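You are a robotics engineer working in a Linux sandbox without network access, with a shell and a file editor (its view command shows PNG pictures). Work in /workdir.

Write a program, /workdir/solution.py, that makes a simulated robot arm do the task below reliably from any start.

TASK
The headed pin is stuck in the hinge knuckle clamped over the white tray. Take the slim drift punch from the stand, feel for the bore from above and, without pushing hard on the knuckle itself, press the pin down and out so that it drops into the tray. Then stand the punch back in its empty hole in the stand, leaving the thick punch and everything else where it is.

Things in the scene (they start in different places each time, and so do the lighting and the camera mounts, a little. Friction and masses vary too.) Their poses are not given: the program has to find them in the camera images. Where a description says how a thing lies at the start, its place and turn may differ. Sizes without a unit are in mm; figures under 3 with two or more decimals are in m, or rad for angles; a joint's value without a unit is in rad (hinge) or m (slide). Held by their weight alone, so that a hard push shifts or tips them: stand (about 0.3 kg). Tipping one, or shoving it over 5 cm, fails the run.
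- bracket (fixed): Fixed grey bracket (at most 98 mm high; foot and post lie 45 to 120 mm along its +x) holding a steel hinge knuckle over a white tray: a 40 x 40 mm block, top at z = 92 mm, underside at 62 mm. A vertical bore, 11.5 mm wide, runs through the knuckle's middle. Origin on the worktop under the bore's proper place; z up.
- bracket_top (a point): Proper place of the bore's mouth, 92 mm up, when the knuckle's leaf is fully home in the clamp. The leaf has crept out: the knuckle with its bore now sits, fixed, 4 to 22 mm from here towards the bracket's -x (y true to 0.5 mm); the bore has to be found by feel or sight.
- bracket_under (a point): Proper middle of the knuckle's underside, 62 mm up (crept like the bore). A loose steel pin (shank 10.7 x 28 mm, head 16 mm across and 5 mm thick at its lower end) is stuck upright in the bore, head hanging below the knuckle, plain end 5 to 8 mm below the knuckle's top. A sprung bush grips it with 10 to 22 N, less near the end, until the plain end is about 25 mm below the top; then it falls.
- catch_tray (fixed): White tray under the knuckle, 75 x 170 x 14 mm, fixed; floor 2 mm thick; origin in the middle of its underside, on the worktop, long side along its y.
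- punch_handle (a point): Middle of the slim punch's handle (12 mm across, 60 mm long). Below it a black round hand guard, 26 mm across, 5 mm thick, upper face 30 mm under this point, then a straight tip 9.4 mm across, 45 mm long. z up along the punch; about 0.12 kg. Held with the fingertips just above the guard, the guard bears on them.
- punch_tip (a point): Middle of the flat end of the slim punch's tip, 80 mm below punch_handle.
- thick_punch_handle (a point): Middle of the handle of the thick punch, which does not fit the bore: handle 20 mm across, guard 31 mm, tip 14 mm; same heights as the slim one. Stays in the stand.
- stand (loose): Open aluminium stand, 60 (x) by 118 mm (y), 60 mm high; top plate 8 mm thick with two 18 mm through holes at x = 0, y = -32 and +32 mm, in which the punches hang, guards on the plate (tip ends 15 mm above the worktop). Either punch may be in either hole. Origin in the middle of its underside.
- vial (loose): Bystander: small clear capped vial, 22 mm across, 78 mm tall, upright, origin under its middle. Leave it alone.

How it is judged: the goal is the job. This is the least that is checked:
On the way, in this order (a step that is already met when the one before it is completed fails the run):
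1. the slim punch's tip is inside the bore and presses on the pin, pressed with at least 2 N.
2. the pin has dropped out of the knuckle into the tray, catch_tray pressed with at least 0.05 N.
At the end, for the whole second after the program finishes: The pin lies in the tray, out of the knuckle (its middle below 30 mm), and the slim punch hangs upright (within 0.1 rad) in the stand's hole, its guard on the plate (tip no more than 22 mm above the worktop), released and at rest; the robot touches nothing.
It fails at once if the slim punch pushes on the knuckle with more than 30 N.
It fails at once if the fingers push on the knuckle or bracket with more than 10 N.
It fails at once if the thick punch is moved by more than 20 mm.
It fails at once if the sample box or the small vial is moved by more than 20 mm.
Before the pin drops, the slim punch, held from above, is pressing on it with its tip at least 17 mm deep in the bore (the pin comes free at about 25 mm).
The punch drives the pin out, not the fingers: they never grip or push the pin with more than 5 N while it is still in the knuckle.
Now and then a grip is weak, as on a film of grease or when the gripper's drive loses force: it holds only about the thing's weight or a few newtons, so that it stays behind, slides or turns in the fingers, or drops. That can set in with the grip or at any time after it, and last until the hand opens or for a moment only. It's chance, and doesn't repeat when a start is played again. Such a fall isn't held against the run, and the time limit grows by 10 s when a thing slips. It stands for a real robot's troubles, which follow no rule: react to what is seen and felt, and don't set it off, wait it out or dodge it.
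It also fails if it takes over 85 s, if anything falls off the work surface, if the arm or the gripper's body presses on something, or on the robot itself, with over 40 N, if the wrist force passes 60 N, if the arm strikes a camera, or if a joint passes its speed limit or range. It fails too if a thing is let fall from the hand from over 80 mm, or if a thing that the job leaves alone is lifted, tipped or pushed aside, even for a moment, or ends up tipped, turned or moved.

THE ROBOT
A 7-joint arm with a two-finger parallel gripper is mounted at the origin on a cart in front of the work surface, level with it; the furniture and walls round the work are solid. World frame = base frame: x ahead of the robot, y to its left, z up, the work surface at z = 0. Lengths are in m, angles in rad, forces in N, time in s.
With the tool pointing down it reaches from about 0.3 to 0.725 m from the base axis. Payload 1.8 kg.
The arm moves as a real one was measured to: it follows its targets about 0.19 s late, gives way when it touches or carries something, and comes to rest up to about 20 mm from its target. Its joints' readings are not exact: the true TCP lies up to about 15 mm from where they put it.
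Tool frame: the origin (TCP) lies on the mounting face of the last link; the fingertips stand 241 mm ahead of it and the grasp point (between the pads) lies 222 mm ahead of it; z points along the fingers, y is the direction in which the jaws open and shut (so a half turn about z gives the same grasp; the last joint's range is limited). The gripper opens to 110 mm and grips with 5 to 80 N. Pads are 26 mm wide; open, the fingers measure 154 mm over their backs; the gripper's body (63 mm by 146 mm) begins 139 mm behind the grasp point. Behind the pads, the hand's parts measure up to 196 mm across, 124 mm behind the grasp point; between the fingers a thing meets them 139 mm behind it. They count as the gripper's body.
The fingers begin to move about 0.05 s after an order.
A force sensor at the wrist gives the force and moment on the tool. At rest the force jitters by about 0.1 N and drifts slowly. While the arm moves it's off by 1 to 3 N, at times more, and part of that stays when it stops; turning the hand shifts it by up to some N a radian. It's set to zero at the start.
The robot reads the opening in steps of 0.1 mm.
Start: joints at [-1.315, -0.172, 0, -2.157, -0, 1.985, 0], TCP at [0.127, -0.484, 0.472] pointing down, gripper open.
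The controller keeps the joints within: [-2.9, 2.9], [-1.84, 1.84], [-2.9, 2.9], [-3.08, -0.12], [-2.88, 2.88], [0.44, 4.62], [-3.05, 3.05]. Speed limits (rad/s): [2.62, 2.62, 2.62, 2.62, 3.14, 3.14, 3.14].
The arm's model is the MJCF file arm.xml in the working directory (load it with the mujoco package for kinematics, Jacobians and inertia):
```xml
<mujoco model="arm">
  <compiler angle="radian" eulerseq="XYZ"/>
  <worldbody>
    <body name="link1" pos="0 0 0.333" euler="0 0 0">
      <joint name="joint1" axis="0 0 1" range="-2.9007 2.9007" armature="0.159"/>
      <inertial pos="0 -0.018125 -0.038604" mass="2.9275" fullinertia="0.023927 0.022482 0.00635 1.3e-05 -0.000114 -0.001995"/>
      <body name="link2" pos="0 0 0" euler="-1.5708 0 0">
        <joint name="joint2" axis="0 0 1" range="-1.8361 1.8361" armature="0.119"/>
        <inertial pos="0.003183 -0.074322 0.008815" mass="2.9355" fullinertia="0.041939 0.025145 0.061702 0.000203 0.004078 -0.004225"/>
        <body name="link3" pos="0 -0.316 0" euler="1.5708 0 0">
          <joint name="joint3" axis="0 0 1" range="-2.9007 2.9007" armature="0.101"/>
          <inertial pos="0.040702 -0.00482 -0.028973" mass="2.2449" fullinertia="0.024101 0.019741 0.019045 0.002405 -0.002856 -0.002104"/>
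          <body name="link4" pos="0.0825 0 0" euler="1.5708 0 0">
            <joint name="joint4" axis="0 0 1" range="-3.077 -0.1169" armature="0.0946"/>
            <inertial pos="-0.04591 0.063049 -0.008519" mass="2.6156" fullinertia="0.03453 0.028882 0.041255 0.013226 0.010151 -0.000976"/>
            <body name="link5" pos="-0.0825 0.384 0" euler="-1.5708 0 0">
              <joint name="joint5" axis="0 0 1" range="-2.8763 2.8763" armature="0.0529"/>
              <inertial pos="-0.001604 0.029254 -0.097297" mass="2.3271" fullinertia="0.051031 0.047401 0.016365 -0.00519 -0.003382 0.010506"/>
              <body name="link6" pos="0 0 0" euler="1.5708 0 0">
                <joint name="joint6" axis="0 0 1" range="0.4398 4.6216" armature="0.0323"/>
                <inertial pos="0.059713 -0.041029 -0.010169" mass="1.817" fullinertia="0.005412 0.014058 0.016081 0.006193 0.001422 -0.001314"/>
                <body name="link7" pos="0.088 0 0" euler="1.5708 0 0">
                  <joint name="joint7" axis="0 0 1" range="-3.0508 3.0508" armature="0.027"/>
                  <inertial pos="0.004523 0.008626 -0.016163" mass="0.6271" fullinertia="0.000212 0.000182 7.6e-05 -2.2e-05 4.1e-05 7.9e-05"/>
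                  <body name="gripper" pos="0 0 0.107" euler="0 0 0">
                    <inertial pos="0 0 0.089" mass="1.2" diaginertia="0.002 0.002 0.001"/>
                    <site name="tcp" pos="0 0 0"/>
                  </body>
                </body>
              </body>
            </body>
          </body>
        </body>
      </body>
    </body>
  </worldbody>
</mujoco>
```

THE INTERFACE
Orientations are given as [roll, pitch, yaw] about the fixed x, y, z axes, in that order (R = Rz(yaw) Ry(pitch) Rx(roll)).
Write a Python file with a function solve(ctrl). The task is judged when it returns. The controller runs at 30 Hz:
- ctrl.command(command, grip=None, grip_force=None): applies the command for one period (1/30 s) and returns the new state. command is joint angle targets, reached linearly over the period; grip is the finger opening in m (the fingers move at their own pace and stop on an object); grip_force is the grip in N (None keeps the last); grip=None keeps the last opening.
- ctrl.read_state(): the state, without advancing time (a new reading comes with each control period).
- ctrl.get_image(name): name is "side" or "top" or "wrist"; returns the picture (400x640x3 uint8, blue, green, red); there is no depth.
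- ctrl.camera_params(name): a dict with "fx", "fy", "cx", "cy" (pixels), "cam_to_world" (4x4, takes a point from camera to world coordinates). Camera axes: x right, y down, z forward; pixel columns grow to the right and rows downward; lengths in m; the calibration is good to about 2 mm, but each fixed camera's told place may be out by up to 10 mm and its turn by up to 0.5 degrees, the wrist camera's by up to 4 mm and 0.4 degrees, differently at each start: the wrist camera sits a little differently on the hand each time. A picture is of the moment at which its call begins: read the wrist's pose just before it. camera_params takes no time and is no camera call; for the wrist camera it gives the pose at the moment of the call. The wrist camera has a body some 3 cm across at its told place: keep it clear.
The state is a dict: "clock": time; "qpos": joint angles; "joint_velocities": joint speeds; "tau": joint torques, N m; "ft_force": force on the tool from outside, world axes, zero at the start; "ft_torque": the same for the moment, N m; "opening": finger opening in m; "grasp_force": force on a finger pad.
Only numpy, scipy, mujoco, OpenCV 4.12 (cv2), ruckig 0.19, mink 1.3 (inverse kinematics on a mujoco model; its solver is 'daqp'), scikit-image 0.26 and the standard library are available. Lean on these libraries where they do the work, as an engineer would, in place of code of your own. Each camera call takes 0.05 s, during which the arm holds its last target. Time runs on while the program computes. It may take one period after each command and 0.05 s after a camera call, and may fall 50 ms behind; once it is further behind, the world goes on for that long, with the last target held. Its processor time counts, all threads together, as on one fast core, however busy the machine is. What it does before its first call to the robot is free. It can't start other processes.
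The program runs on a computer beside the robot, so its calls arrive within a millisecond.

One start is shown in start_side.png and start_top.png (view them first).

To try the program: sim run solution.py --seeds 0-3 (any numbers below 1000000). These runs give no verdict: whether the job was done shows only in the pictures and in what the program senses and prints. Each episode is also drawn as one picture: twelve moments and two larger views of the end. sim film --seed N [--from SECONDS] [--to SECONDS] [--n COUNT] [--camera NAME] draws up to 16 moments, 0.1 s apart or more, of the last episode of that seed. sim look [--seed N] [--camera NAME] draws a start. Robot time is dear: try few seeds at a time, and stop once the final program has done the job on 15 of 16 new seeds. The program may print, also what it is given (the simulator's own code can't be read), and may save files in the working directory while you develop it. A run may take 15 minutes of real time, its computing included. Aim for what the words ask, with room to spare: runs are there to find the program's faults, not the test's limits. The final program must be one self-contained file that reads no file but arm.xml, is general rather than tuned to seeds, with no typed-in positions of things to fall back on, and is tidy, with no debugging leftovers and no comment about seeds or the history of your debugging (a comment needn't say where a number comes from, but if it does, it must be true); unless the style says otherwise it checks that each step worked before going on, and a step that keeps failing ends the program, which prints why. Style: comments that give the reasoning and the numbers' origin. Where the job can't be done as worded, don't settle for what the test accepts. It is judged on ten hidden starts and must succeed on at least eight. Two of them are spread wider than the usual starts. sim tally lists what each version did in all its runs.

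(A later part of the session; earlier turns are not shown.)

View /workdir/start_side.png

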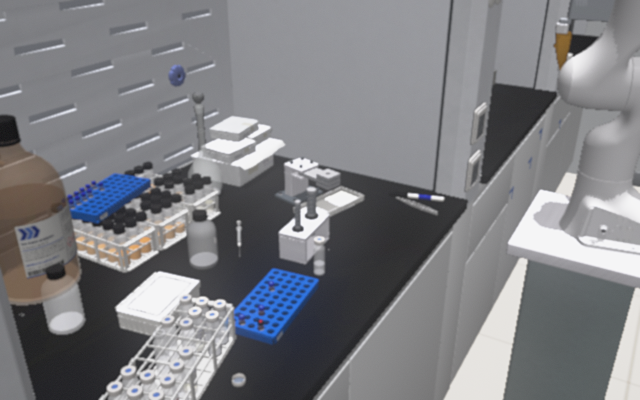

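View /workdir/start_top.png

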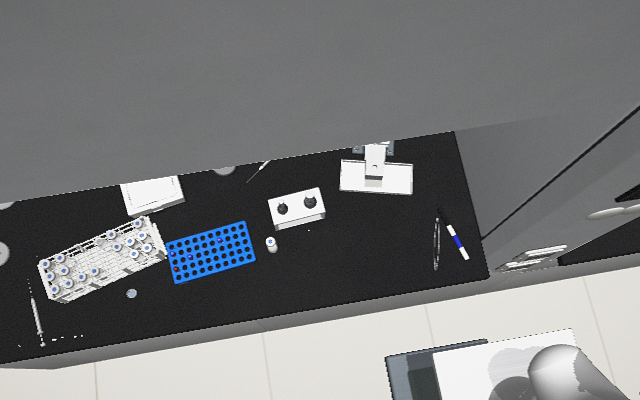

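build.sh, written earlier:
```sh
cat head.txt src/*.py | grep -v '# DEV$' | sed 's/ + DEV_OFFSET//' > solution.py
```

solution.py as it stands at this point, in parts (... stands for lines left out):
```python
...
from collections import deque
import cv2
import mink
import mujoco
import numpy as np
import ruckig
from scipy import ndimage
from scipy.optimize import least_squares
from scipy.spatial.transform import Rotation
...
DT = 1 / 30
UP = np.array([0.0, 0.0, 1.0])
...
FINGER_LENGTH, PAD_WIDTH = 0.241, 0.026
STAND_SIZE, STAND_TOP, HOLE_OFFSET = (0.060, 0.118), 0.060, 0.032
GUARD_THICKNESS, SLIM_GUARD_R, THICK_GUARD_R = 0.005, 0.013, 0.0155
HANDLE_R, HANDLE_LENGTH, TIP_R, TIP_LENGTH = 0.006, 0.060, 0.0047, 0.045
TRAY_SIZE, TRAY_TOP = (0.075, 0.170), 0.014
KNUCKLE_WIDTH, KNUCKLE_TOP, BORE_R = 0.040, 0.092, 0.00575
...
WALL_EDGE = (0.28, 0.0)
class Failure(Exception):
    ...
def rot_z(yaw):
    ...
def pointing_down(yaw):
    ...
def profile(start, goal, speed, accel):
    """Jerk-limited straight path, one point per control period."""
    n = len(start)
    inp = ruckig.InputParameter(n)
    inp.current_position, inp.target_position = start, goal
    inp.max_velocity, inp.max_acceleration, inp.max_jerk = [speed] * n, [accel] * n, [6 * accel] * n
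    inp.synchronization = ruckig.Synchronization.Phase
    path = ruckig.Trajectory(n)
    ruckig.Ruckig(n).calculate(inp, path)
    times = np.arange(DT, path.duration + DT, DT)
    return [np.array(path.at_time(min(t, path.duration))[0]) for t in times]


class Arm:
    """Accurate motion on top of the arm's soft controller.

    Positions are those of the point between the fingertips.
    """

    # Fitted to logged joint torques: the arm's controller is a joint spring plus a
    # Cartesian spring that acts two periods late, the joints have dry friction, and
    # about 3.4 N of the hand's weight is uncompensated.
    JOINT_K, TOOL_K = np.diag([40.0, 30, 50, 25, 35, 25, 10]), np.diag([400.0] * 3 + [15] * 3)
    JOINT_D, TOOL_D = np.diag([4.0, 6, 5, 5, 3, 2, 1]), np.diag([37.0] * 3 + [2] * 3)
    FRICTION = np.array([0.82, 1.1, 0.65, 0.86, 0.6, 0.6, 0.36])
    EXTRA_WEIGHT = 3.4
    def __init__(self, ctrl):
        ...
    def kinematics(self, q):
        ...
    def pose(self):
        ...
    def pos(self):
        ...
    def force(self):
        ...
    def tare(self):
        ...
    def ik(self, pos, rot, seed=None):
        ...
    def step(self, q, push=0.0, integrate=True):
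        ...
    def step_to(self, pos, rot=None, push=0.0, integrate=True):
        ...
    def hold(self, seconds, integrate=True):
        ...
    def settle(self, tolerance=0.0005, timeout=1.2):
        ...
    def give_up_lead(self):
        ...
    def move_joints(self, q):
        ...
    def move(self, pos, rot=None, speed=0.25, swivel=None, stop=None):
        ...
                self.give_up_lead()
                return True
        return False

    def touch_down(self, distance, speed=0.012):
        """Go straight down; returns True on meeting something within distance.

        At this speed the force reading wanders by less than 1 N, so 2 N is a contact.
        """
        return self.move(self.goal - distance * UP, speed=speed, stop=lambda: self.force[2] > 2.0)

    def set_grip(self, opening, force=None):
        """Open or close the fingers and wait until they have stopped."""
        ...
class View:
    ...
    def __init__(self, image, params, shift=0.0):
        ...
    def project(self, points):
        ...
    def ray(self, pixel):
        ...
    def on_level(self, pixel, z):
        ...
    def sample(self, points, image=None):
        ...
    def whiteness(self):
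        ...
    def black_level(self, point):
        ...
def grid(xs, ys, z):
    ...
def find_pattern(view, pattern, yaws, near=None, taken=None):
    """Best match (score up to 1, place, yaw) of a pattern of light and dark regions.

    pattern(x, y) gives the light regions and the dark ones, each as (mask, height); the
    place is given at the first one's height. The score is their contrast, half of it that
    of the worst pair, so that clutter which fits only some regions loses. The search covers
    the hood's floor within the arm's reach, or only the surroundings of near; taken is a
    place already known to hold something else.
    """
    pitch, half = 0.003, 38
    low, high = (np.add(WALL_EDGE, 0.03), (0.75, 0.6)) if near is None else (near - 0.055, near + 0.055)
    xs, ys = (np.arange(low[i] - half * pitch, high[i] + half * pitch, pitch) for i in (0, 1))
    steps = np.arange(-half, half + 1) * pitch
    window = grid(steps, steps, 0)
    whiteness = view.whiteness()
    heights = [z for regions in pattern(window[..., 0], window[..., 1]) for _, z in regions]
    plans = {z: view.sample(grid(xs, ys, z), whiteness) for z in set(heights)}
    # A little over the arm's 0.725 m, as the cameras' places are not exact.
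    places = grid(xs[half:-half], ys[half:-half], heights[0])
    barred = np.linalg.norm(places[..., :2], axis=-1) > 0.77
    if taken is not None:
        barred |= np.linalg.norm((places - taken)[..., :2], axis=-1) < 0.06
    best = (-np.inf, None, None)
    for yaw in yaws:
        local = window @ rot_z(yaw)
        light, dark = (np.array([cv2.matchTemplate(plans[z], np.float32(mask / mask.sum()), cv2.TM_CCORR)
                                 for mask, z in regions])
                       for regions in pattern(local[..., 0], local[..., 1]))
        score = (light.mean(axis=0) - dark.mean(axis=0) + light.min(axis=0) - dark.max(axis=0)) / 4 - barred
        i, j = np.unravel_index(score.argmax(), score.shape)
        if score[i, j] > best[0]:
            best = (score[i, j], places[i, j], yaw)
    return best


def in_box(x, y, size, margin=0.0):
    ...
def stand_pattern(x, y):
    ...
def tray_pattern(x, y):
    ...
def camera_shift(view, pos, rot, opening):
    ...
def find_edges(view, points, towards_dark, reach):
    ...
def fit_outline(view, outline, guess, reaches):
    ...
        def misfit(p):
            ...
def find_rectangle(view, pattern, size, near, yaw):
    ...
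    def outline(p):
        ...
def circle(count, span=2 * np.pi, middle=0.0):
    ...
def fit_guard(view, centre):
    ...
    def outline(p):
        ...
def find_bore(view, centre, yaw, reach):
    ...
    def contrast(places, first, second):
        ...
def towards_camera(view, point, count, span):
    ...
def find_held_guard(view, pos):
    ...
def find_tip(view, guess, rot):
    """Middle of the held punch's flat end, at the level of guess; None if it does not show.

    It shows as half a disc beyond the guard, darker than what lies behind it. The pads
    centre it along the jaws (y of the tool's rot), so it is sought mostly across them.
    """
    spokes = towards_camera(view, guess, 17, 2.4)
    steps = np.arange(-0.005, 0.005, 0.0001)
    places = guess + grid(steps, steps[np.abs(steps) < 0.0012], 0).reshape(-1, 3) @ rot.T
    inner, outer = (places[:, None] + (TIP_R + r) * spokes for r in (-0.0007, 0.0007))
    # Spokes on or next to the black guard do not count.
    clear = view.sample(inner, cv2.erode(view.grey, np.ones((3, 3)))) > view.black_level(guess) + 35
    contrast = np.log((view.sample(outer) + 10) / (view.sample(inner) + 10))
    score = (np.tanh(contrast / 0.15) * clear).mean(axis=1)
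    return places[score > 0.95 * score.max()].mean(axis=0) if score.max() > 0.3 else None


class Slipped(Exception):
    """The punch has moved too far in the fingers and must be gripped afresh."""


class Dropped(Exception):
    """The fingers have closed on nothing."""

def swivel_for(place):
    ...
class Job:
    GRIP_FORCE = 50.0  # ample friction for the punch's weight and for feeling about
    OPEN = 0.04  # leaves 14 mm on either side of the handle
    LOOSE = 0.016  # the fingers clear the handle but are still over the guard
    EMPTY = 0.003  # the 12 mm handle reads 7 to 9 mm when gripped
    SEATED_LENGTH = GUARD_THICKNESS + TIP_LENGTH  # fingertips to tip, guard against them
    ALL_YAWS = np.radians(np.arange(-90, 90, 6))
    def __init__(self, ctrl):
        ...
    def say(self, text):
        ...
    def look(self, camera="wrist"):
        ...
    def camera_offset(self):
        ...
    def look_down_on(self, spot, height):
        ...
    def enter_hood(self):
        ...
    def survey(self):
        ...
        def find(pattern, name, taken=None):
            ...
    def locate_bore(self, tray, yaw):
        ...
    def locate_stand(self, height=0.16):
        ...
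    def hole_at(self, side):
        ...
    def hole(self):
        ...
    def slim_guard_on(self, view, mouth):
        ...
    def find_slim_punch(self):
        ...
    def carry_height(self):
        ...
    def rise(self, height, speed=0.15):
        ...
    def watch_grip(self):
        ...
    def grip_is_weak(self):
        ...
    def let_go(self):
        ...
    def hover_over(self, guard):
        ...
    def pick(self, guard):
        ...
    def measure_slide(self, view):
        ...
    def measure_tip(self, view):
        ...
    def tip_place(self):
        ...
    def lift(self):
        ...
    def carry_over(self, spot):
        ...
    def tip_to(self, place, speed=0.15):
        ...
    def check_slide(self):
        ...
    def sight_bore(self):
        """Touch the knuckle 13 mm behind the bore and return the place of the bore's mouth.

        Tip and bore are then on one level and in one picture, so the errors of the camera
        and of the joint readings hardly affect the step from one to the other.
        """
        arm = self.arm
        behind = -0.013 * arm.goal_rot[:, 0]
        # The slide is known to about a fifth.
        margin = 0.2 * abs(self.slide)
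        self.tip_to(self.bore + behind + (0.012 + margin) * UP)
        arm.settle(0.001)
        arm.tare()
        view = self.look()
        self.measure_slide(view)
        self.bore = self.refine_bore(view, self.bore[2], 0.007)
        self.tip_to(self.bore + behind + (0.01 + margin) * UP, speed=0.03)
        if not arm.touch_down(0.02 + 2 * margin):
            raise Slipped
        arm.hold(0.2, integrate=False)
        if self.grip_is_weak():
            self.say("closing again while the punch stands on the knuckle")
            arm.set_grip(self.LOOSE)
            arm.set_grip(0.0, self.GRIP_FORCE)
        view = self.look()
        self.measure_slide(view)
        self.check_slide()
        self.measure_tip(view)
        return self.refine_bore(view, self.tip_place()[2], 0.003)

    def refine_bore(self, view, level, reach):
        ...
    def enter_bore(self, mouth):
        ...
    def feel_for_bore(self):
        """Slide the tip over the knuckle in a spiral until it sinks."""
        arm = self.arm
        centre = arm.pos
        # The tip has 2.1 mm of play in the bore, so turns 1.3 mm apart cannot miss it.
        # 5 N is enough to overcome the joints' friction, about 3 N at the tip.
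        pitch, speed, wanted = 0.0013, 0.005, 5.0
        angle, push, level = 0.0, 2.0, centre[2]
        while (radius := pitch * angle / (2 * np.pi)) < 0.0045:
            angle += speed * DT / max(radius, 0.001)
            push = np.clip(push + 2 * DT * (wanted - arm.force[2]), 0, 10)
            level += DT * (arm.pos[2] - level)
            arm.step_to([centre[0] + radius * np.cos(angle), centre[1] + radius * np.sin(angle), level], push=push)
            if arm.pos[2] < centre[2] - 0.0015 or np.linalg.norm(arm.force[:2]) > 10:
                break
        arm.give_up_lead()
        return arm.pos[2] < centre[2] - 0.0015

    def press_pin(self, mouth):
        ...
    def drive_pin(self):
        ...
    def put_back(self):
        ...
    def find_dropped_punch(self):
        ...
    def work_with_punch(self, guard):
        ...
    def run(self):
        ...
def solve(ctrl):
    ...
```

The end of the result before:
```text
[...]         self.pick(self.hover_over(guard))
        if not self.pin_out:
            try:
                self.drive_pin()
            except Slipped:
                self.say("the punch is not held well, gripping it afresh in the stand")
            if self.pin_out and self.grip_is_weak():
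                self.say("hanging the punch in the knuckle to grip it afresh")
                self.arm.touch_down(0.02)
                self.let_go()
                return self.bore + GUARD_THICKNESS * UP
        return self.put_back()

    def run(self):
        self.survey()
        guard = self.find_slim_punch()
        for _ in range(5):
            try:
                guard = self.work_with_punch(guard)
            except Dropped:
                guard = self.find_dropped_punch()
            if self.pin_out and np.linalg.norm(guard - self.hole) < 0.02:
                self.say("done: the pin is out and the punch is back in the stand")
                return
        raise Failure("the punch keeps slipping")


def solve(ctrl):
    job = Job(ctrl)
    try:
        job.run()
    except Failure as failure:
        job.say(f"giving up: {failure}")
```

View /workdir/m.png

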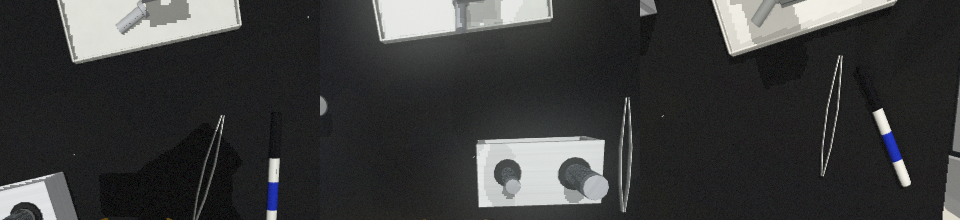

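```bash
cd /workdir; python - <<'E'
def sub(f,*pairs):
    s=open(f).read()
    for a,b in pairs:
        assert s.count(a)==1,(a,s.count(a));s=s.replace(a,b)
    open(f,'w').write(s)
sub('src/a_arm.py',("    # about 3.4 N of the hand's weight is uncompensated.\n","    # about 3.4 N of the hand's weight is uncompensated. Joints 3 and 5 hardly moved in\n    # those logs, so their friction is an estimate.\n"),
("        At this speed the force reading wanders by less than 1 N, so 2 N is a contact.","        In slow moves the force reading wanders by about 1 N, so 2 N is a contact."))
sub('src/b_view.py',("    # A little over the arm's 0.725 m, as the cameras' places are not exact.\n    places = grid(xs[half:-half], ys[half:-half], heights[0])\n","    places = grid(xs[half:-half], ys[half:-half], heights[0])\n    # A little over the arm's 0.725 m, as the cameras' places are not exact.\n"))
sub('src/d_job.py',("so turns 1.3 mm apart cannot miss it.","so the turns are made closer than that."),("# The slide is known to about a fifth.","# A slide is judged from a few pixels, so it gets a margin of its own."),
("The punch has moved too far in the fingers and must be gripped afresh.","The punch is held weakly or has moved in the fingers, and must be gripped afresh."))
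E
bash build.sh; grep -n -i "dev\b\|seed [0-9]" solution.py; sed -n 395,470p solution.py; sim run solution.py --seeds 100-107 | sed 's/(forces smoothed.*limit)//'
```

```text
        def misfit(p):
            return ((view.project(outline(p)[0]) - pixels) * across).sum(axis=1) * distinct

        for scale in (2.0, 0.4):
            params = least_squares(misfit, params, loss="cauchy", f_scale=scale, x_scale=1e-3,
                                   max_nfev=15).x
    return params, np.mean(distinct & (np.abs(misfit(params)) < 1))


def find_rectangle(view, pattern, size, near, yaw):
    """Exact place and yaw of a light level rectangle, or None; its known size gives its height."""
    _, centre, yaw = find_pattern(view, pattern, yaw + np.radians(np.arange(-12, 13, 4)), near)
    spread = np.linspace(-0.45, 0.45, 24)
    points, normals = [], []
    for normal in np.array([[1, 0, 0], [-1, 0, 0], [0, 1, 0], [0, -1, 0]]):
        points += [(normal / 2 + s * np.cross(normal, UP)) * [*size, 0] for s in spread]
        normals += [normal] * len(spread)

    def outline(p):
        rot = rot_z(p[3])
        return p[:3] + points @ rot.T, normals @ rot.T

    params, share = fit_outline(view, outline, [*centre, yaw], (0.010, 0.003))
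    return (params[:3], params[3]) if share > 0.6 and np.linalg.norm(params[:3] - centre) < 0.03 else None


def circle(count, span=2 * np.pi, middle=0.0):
    angles = middle + span * ((np.arange(count) + 0.5) / count - 0.5)
    return np.c_[np.cos(angles), np.sin(angles), np.zeros(count)]


def fit_guard(view, centre):
    """Centre and radius of a level black guard within 12 mm of centre, and how well it fits."""
    spokes = circle(48)
    steps = np.arange(-0.012, 0.0121, 0.001)
    places = centre + grid(steps, steps, 0).reshape(-1, 3)
    # These radii lie on the guard and off it for the slim punch and the thick one alike.
    on, off = (np.log(view.sample(places[:, None] + r * spokes) + 10)
               for r in (SLIM_GUARD_R - 0.0015, THICK_GUARD_R + 0.0015))
    start = places[np.argmax(np.tanh(off - on).mean(axis=1))]

    def outline(p):
        return [p[0], p[1], centre[2]] + p[2] * spokes, -spokes

    params, share = fit_outline(view, outline, [*start[:2], 0.014], (0.005, 0.0025))
    return np.r_[params[:2], centre[2]], params[2], share


def find_bore(view, centre, yaw, reach):
    """Best place for the bore's mouth within reach of centre, and its score.

    The pin's end is as bright as the knuckle, so the bore shows only as a thin dark ring
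    or crescent. The score is the darkening just inside the rim, capped for each spoke so
    that a faint long arc beats a short piece of hard shadow. In the coarse pass the
    knuckle's three free edges vote too.
    """
    spokes = circle(36)
    normals = np.repeat(circle(3, 1.5 * np.pi, yaw + np.pi), 8, axis=0)
    along = np.tile(np.linspace(-0.4, 0.4, 8), 3)[:, None] * np.cross(normals, UP)
    sides = KNUCKLE_WIDTH * (normals / 2 + along)

    def contrast(places, first, second):
        a, b = (np.log(view.sample(places[:, None] + offsets) + 10) for offsets in (first, second))
        return np.tanh((b - a) / 0.12)

    for pitch, side_weight in ((0.0005, 0.5), (0.0001, 0.0)):
        steps = np.arange(-reach, reach + pitch / 2, pitch)
        places = centre + grid(steps, steps, 0).reshape(-1, 3)
        inner, outer, far = ((BORE_R + r) * spokes for r in (-0.0005, 0.0007, 0.0016))
        ring = (contrast(places, inner, outer) - 0.5 * np.abs(contrast(places, outer, far))).mean(axis=1)
        edges = np.abs(contrast(places, sides - 0.0012 * normals, sides + 0.0012 * normals)).mean(axis=1)
        best = np.argmax(ring + side_weight * edges)
        centre, reach = places[best], 0.0006
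    return centre, ring[best]


seed 100: ran (41.31 s, 0.96 s of it while the program computed)
  peaks : {'wrist_N': 7.24, 'joint_speed': 0.55}
  printed:
    [ 17.2 s] punch gripped
    [ 29.4 s] pressed 32 mm deep with up to 8 N, the pin is out
    [ 40.0 s] done: the pin is out and the punch is back in the stand
seed 101: ran (55.38 s, 1.17 s of it while the program computed)
  peaks : {'wrist_N': 9.36, 'joint_speed': 0.55}
  printed:
    [ 17.1 s] punch gripped
    [ 17.6 s] the grip has weakened to 35 N
    [ 18.6 s] the punch is not held well, gripping it afresh in the stand
    [ 32.0 s] punch gripped
    [ 43.6 s] pressed 31 mm deep with up to 11 N, the pin is out
    [ 54.1 s] done: the pin is out and the punch is back in the stand
seed 102: ran (41.31 s, 1.02 s of it while the program computed)
  peaks : {'wrist_N': 9.32, 'joint_speed': 0.55}
  printed:
    [ 17.3 s] punch gripped
    [ 29.4 s] pressed 31 mm deep with up to 11 N, the pin is out
    [ 40.0 s] done: the pin is out and the punch is back in the stand
seed 103: ran (42.33 s, 0.95 s of it while the program computed)
  peaks : {'wrist_N': 7.21, 'joint_speed': 0.55}
  printed:
    [ 17.1 s] punch gripped
    [ 30.2 s] pressed 31 mm deep with up to 8 N, the pin is out
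    [ 41.0 s] done: the pin is out and the punch is back in the stand
seed 104: ran (40.03 s, 1.14 s of it while the program computed)
  peaks : {'wrist_N': 7.29, 'joint_speed': 0.55}
  printed:
    [ 16.7 s] punch gripped
    [ 28.8 s] pressed 30 mm deep with up to 9 N, the pin is out
    [ 38.7 s] done: the pin is out and the punch is back in the stand
seed 105: ran (51.42 s, 1.18 s of it while the program computed)
  peaks : {'wrist_N': 8.06, 'joint_speed': 0.55}
  printed:
    [ 17.1 s] punch gripped
    [ 17.1 s] the grip has weakened to 37 N
    [ 17.9 s] looking for the punch
    [ 27.9 s] punch gripped
    [ 39.8 s] pressed 31 mm deep with up to 9 N, the pin is out
    [ 50.1 s] done: the pin is out and the punch is back in the stand
seed 106: ran (39.88 s, 1.07 s of it while the program computed)
  peaks : {'wrist_N': 6.36, 'joint_speed': 0.55}
  printed:
    [ 17.1 s] punch gripped
    [ 28.6 s] pressed 31 mm deep with up to 8 N, the pin is out
    [ 38.6 s] done: the pin is out and the punch is back in the stand
seed 107: ran (40.81 s, 1.26 s of it while the program computed)
  peaks : {'wrist_N': 6.62, 'joint_speed': 0.55}
  printed:
    [ 17.0 s] punch gripped
    [ 29.4 s] pressed 31 mm deep with up to 8 N, the pin is out
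    [ 39.5 s] done: the pin is out and the punch is back in the stand
seed 100 drawn, picture: /workdir/pics/film_48_100.png
seed 101 drawn, picture: /workdir/pics/film_48_101.png
seed 102 drawn, picture: /workdir/pics/film_48_102.png
seed 103 drawn, picture: /workdir/pics/film_48_103.png
seed 104 drawn, picture: /workdir/pics/film_48_104.png
seed 105 drawn, picture: /workdir/pics/film_48_105.png
seed 106 drawn, picture: /workdir/pics/film_48_106.png
seed 107 drawn, picture: /workdir/pics/film_48_107.png
8 run
```

```bash
cd /workdir; sim run solution.py --seeds 108-115 | sed 's/(forces smoothed.*limit)//' | grep -v drawn
```

```text
seed 108: ran (41.52 s, 1.0 s of it while the program computed)
  peaks : {'wrist_N': 7.61, 'joint_speed': 0.55}
  printed:
    [ 16.8 s] punch gripped
    [ 29.6 s] pressed 31 mm deep with up to 9 N, the pin is out
    [ 40.2 s] done: the pin is out and the punch is back in the stand
seed 109: ran (41.12 s, 1.1 s of it while the program computed)
  peaks : {'wrist_N': 8.14, 'joint_speed': 0.55}
  printed:
    [ 17.4 s] punch gripped
    [ 29.3 s] pressed 31 mm deep with up to 9 N, the pin is out
    [ 39.8 s] done: the pin is out and the punch is back in the stand
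seed 110: ran (41.63 s, 1.19 s of it while the program computed)
  peaks : {'wrist_N': 6.53, 'joint_speed': 0.56}
  printed:
    [ 18.1 s] punch gripped
    [ 30.0 s] pressed 30 mm deep with up to 7 N, the pin is out
    [ 40.3 s] done: the pin is out and the punch is back in the stand
seed 111: ran (39.37 s, 1.08 s of it while the program computed)
  peaks : {'wrist_N': 8.58, 'joint_speed': 0.55}
  printed:
    [ 16.5 s] punch gripped
    [ 28.0 s] pressed 30 mm deep with up to 9 N, the pin is out
    [ 38.1 s] done: the pin is out and the punch is back in the stand
seed 112: ran (40.38 s, 1.23 s of it while the program computed)
  peaks : {'wrist_N': 7.42, 'joint_speed': 0.55}
  printed:
    [ 16.8 s] punch gripped
    [ 29.0 s] pressed 30 mm deep with up to 9 N, the pin is out
    [ 39.1 s] done: the pin is out and the punch is back in the stand
seed 113: ran (41.45 s, 0.97 s of it while the program computed)
  peaks : {'wrist_N': 8.96, 'joint_speed': 0.55}
  printed:
    [ 17.8 s] punch gripped
    [ 29.4 s] pressed 31 mm deep with up to 10 N, the pin is out
    [ 40.1 s] done: the pin is out and the punch is back in the stand
seed 114: ran (40.48 s, 0.97 s of it while the program computed)
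  peaks : {'wrist_N': 8.42, 'joint_speed': 0.55}
  printed:
    [ 17.1 s] punch gripped
    [ 28.8 s] pressed 31 mm deep with up to 9 N, the pin is out
    [ 39.2 s] done: the pin is out and the punch is back in the stand
seed 115: ran (39.9 s, 0.92 s of it while the program computed)
  peaks : {'wrist_N': 6.58, 'joint_speed': 0.55}
  printed:
    [ 17.1 s] punch gripped
    [ 28.5 s] pressed 30 mm deep with up to 8 N, the pin is out
    [ 38.6 s] done: the pin is out and the punch is back in the stand
8 run
```

```bash
cd /workdir; mkdir -p v; for s in $(seq 100 115); do t=38; [ $s = 101 ] && t=54; [ $s = 105 ] && t=50; f=$(sim film --seed $s --from $t --n 2 --camera side | awk '{print $2}'); cp $f v/s$s.png; done; python - <<'E'
import cv2,numpy as np
o=[]
for s in range(100,116):
    im=cv2.imread(f'v/s{s}.png');w=im.shape[1]//2;c=cv2.resize(im[170:330,w+220:w+420],None,fx=2.4,fy=2.4,interpolation=cv2.INTER_CUBIC);c=cv2.convertScaleAbs(c,alpha=1.25)
    cv2.putText(c,str(s),(5,20),0,.7,(0,255,255),2);o.append(c)
cv2.imwrite('m.png',np.vstack([np.hstack(o[i:i+4]) for i in range(0,16,4)]))
E
sim tally solution.py
```

View /workdir/m.png

```text
versions 1-7: 29 runs
version 8, run.py: 1 runs, on seeds 30; peak wrist force 3 N, highest fall 6 mm, largest shift of a thing to be left alone 0 mm
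version 9, run.py: 1 runs, on seeds 31; peak wrist force 7 N, highest fall 26 mm, largest shift of a thing to be left alone 0 mm
version 10, run.py: 1 runs, on seeds 32; peak wrist force 6 N, highest fall 17 mm, largest shift of a thing to be left alone 0 mm
version 11, run.py: 1 runs, on seeds 33; peak wrist force 7 N, highest fall 15 mm, largest shift of a thing to be left alone 0 mm
version 12, run.py: 1 runs, on seeds 40; peak wrist force 7 N, highest fall 16 mm, largest shift of a thing to be left alone 1 mm
version 13, run.py: 1 runs, on seeds 41; peak wrist force 9 N, highest fall 18 mm, largest shift of a thing to be left alone 7 mm
version 14, run.py: 1 runs, on seeds 42; peak wrist force 2 N, highest fall 0 mm, largest shift of a thing to be left alone 0 mm
version 15, run.py: 1 runs, on seeds 43; peak wrist force 6 N, highest fall 13 mm, largest shift of a thing to be left alone 0 mm
version 16, run.py: 1 runs, on seeds 41; peak wrist force 9 N, highest fall 14 mm, largest shift of a thing to be left alone 1 mm
version 17, run.py: 1 runs, on seeds 42; peak wrist force 7 N, highest fall 16 mm, largest shift of a thing to be left alone 0 mm
version 18, run.py: 1 runs, on seeds 44; peak wrist force 9 N, highest fall 16 mm, largest shift of a thing to be left alone 0 mm
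version 19, solution.py as it stands: 16 runs, on seeds 100-115; peak wrist force 9 N, highest fall 23 mm, largest shift of a thing to be left alone 1 mm
```

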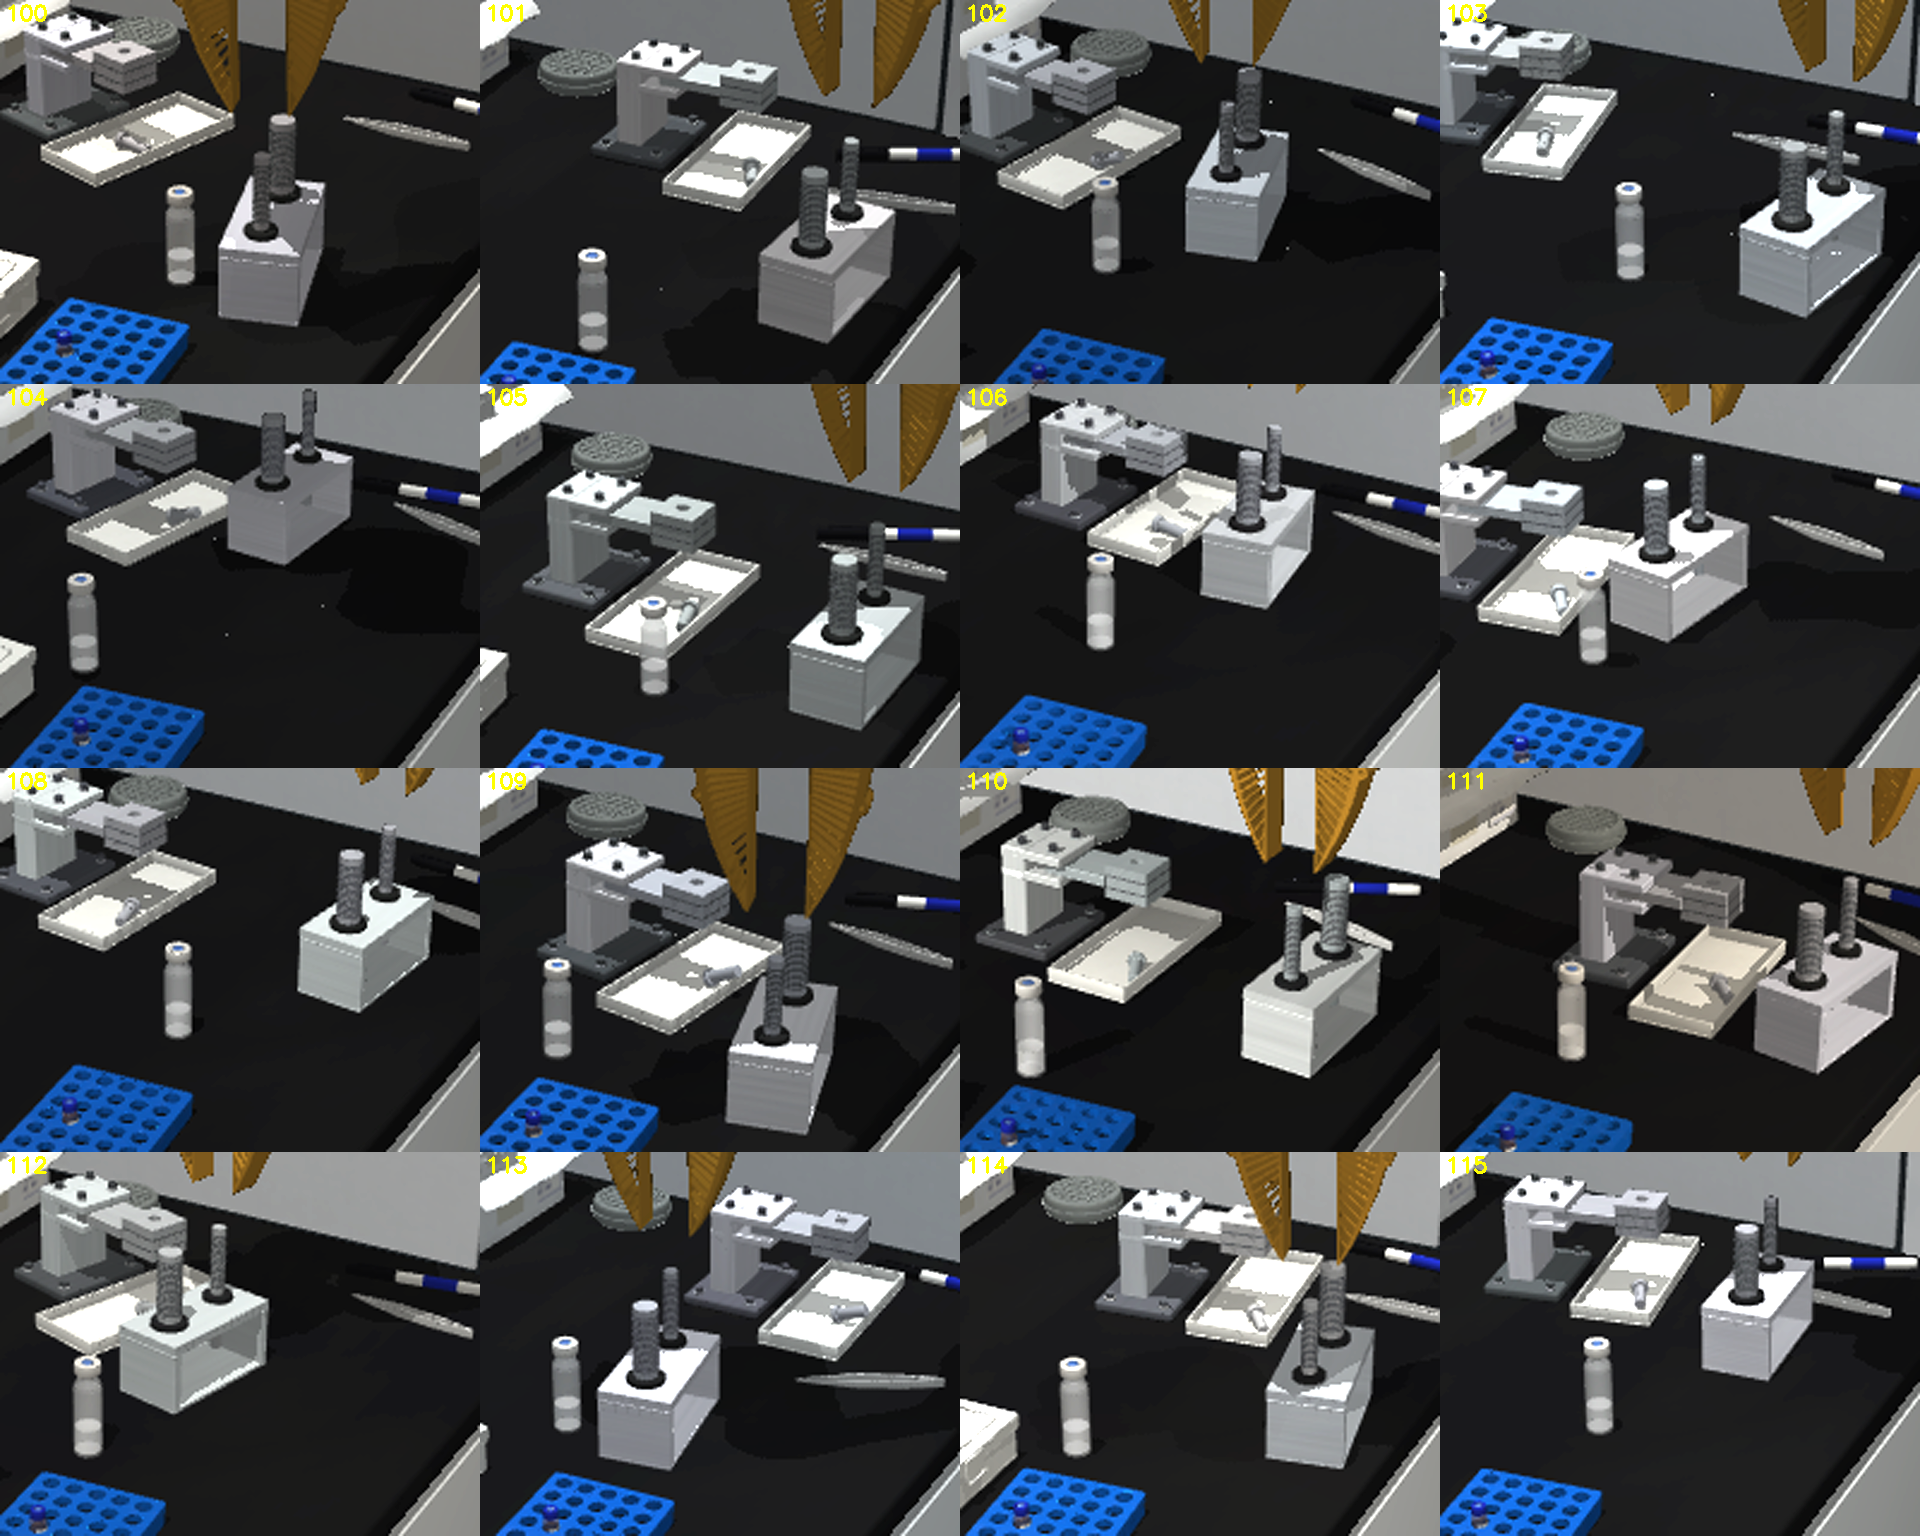

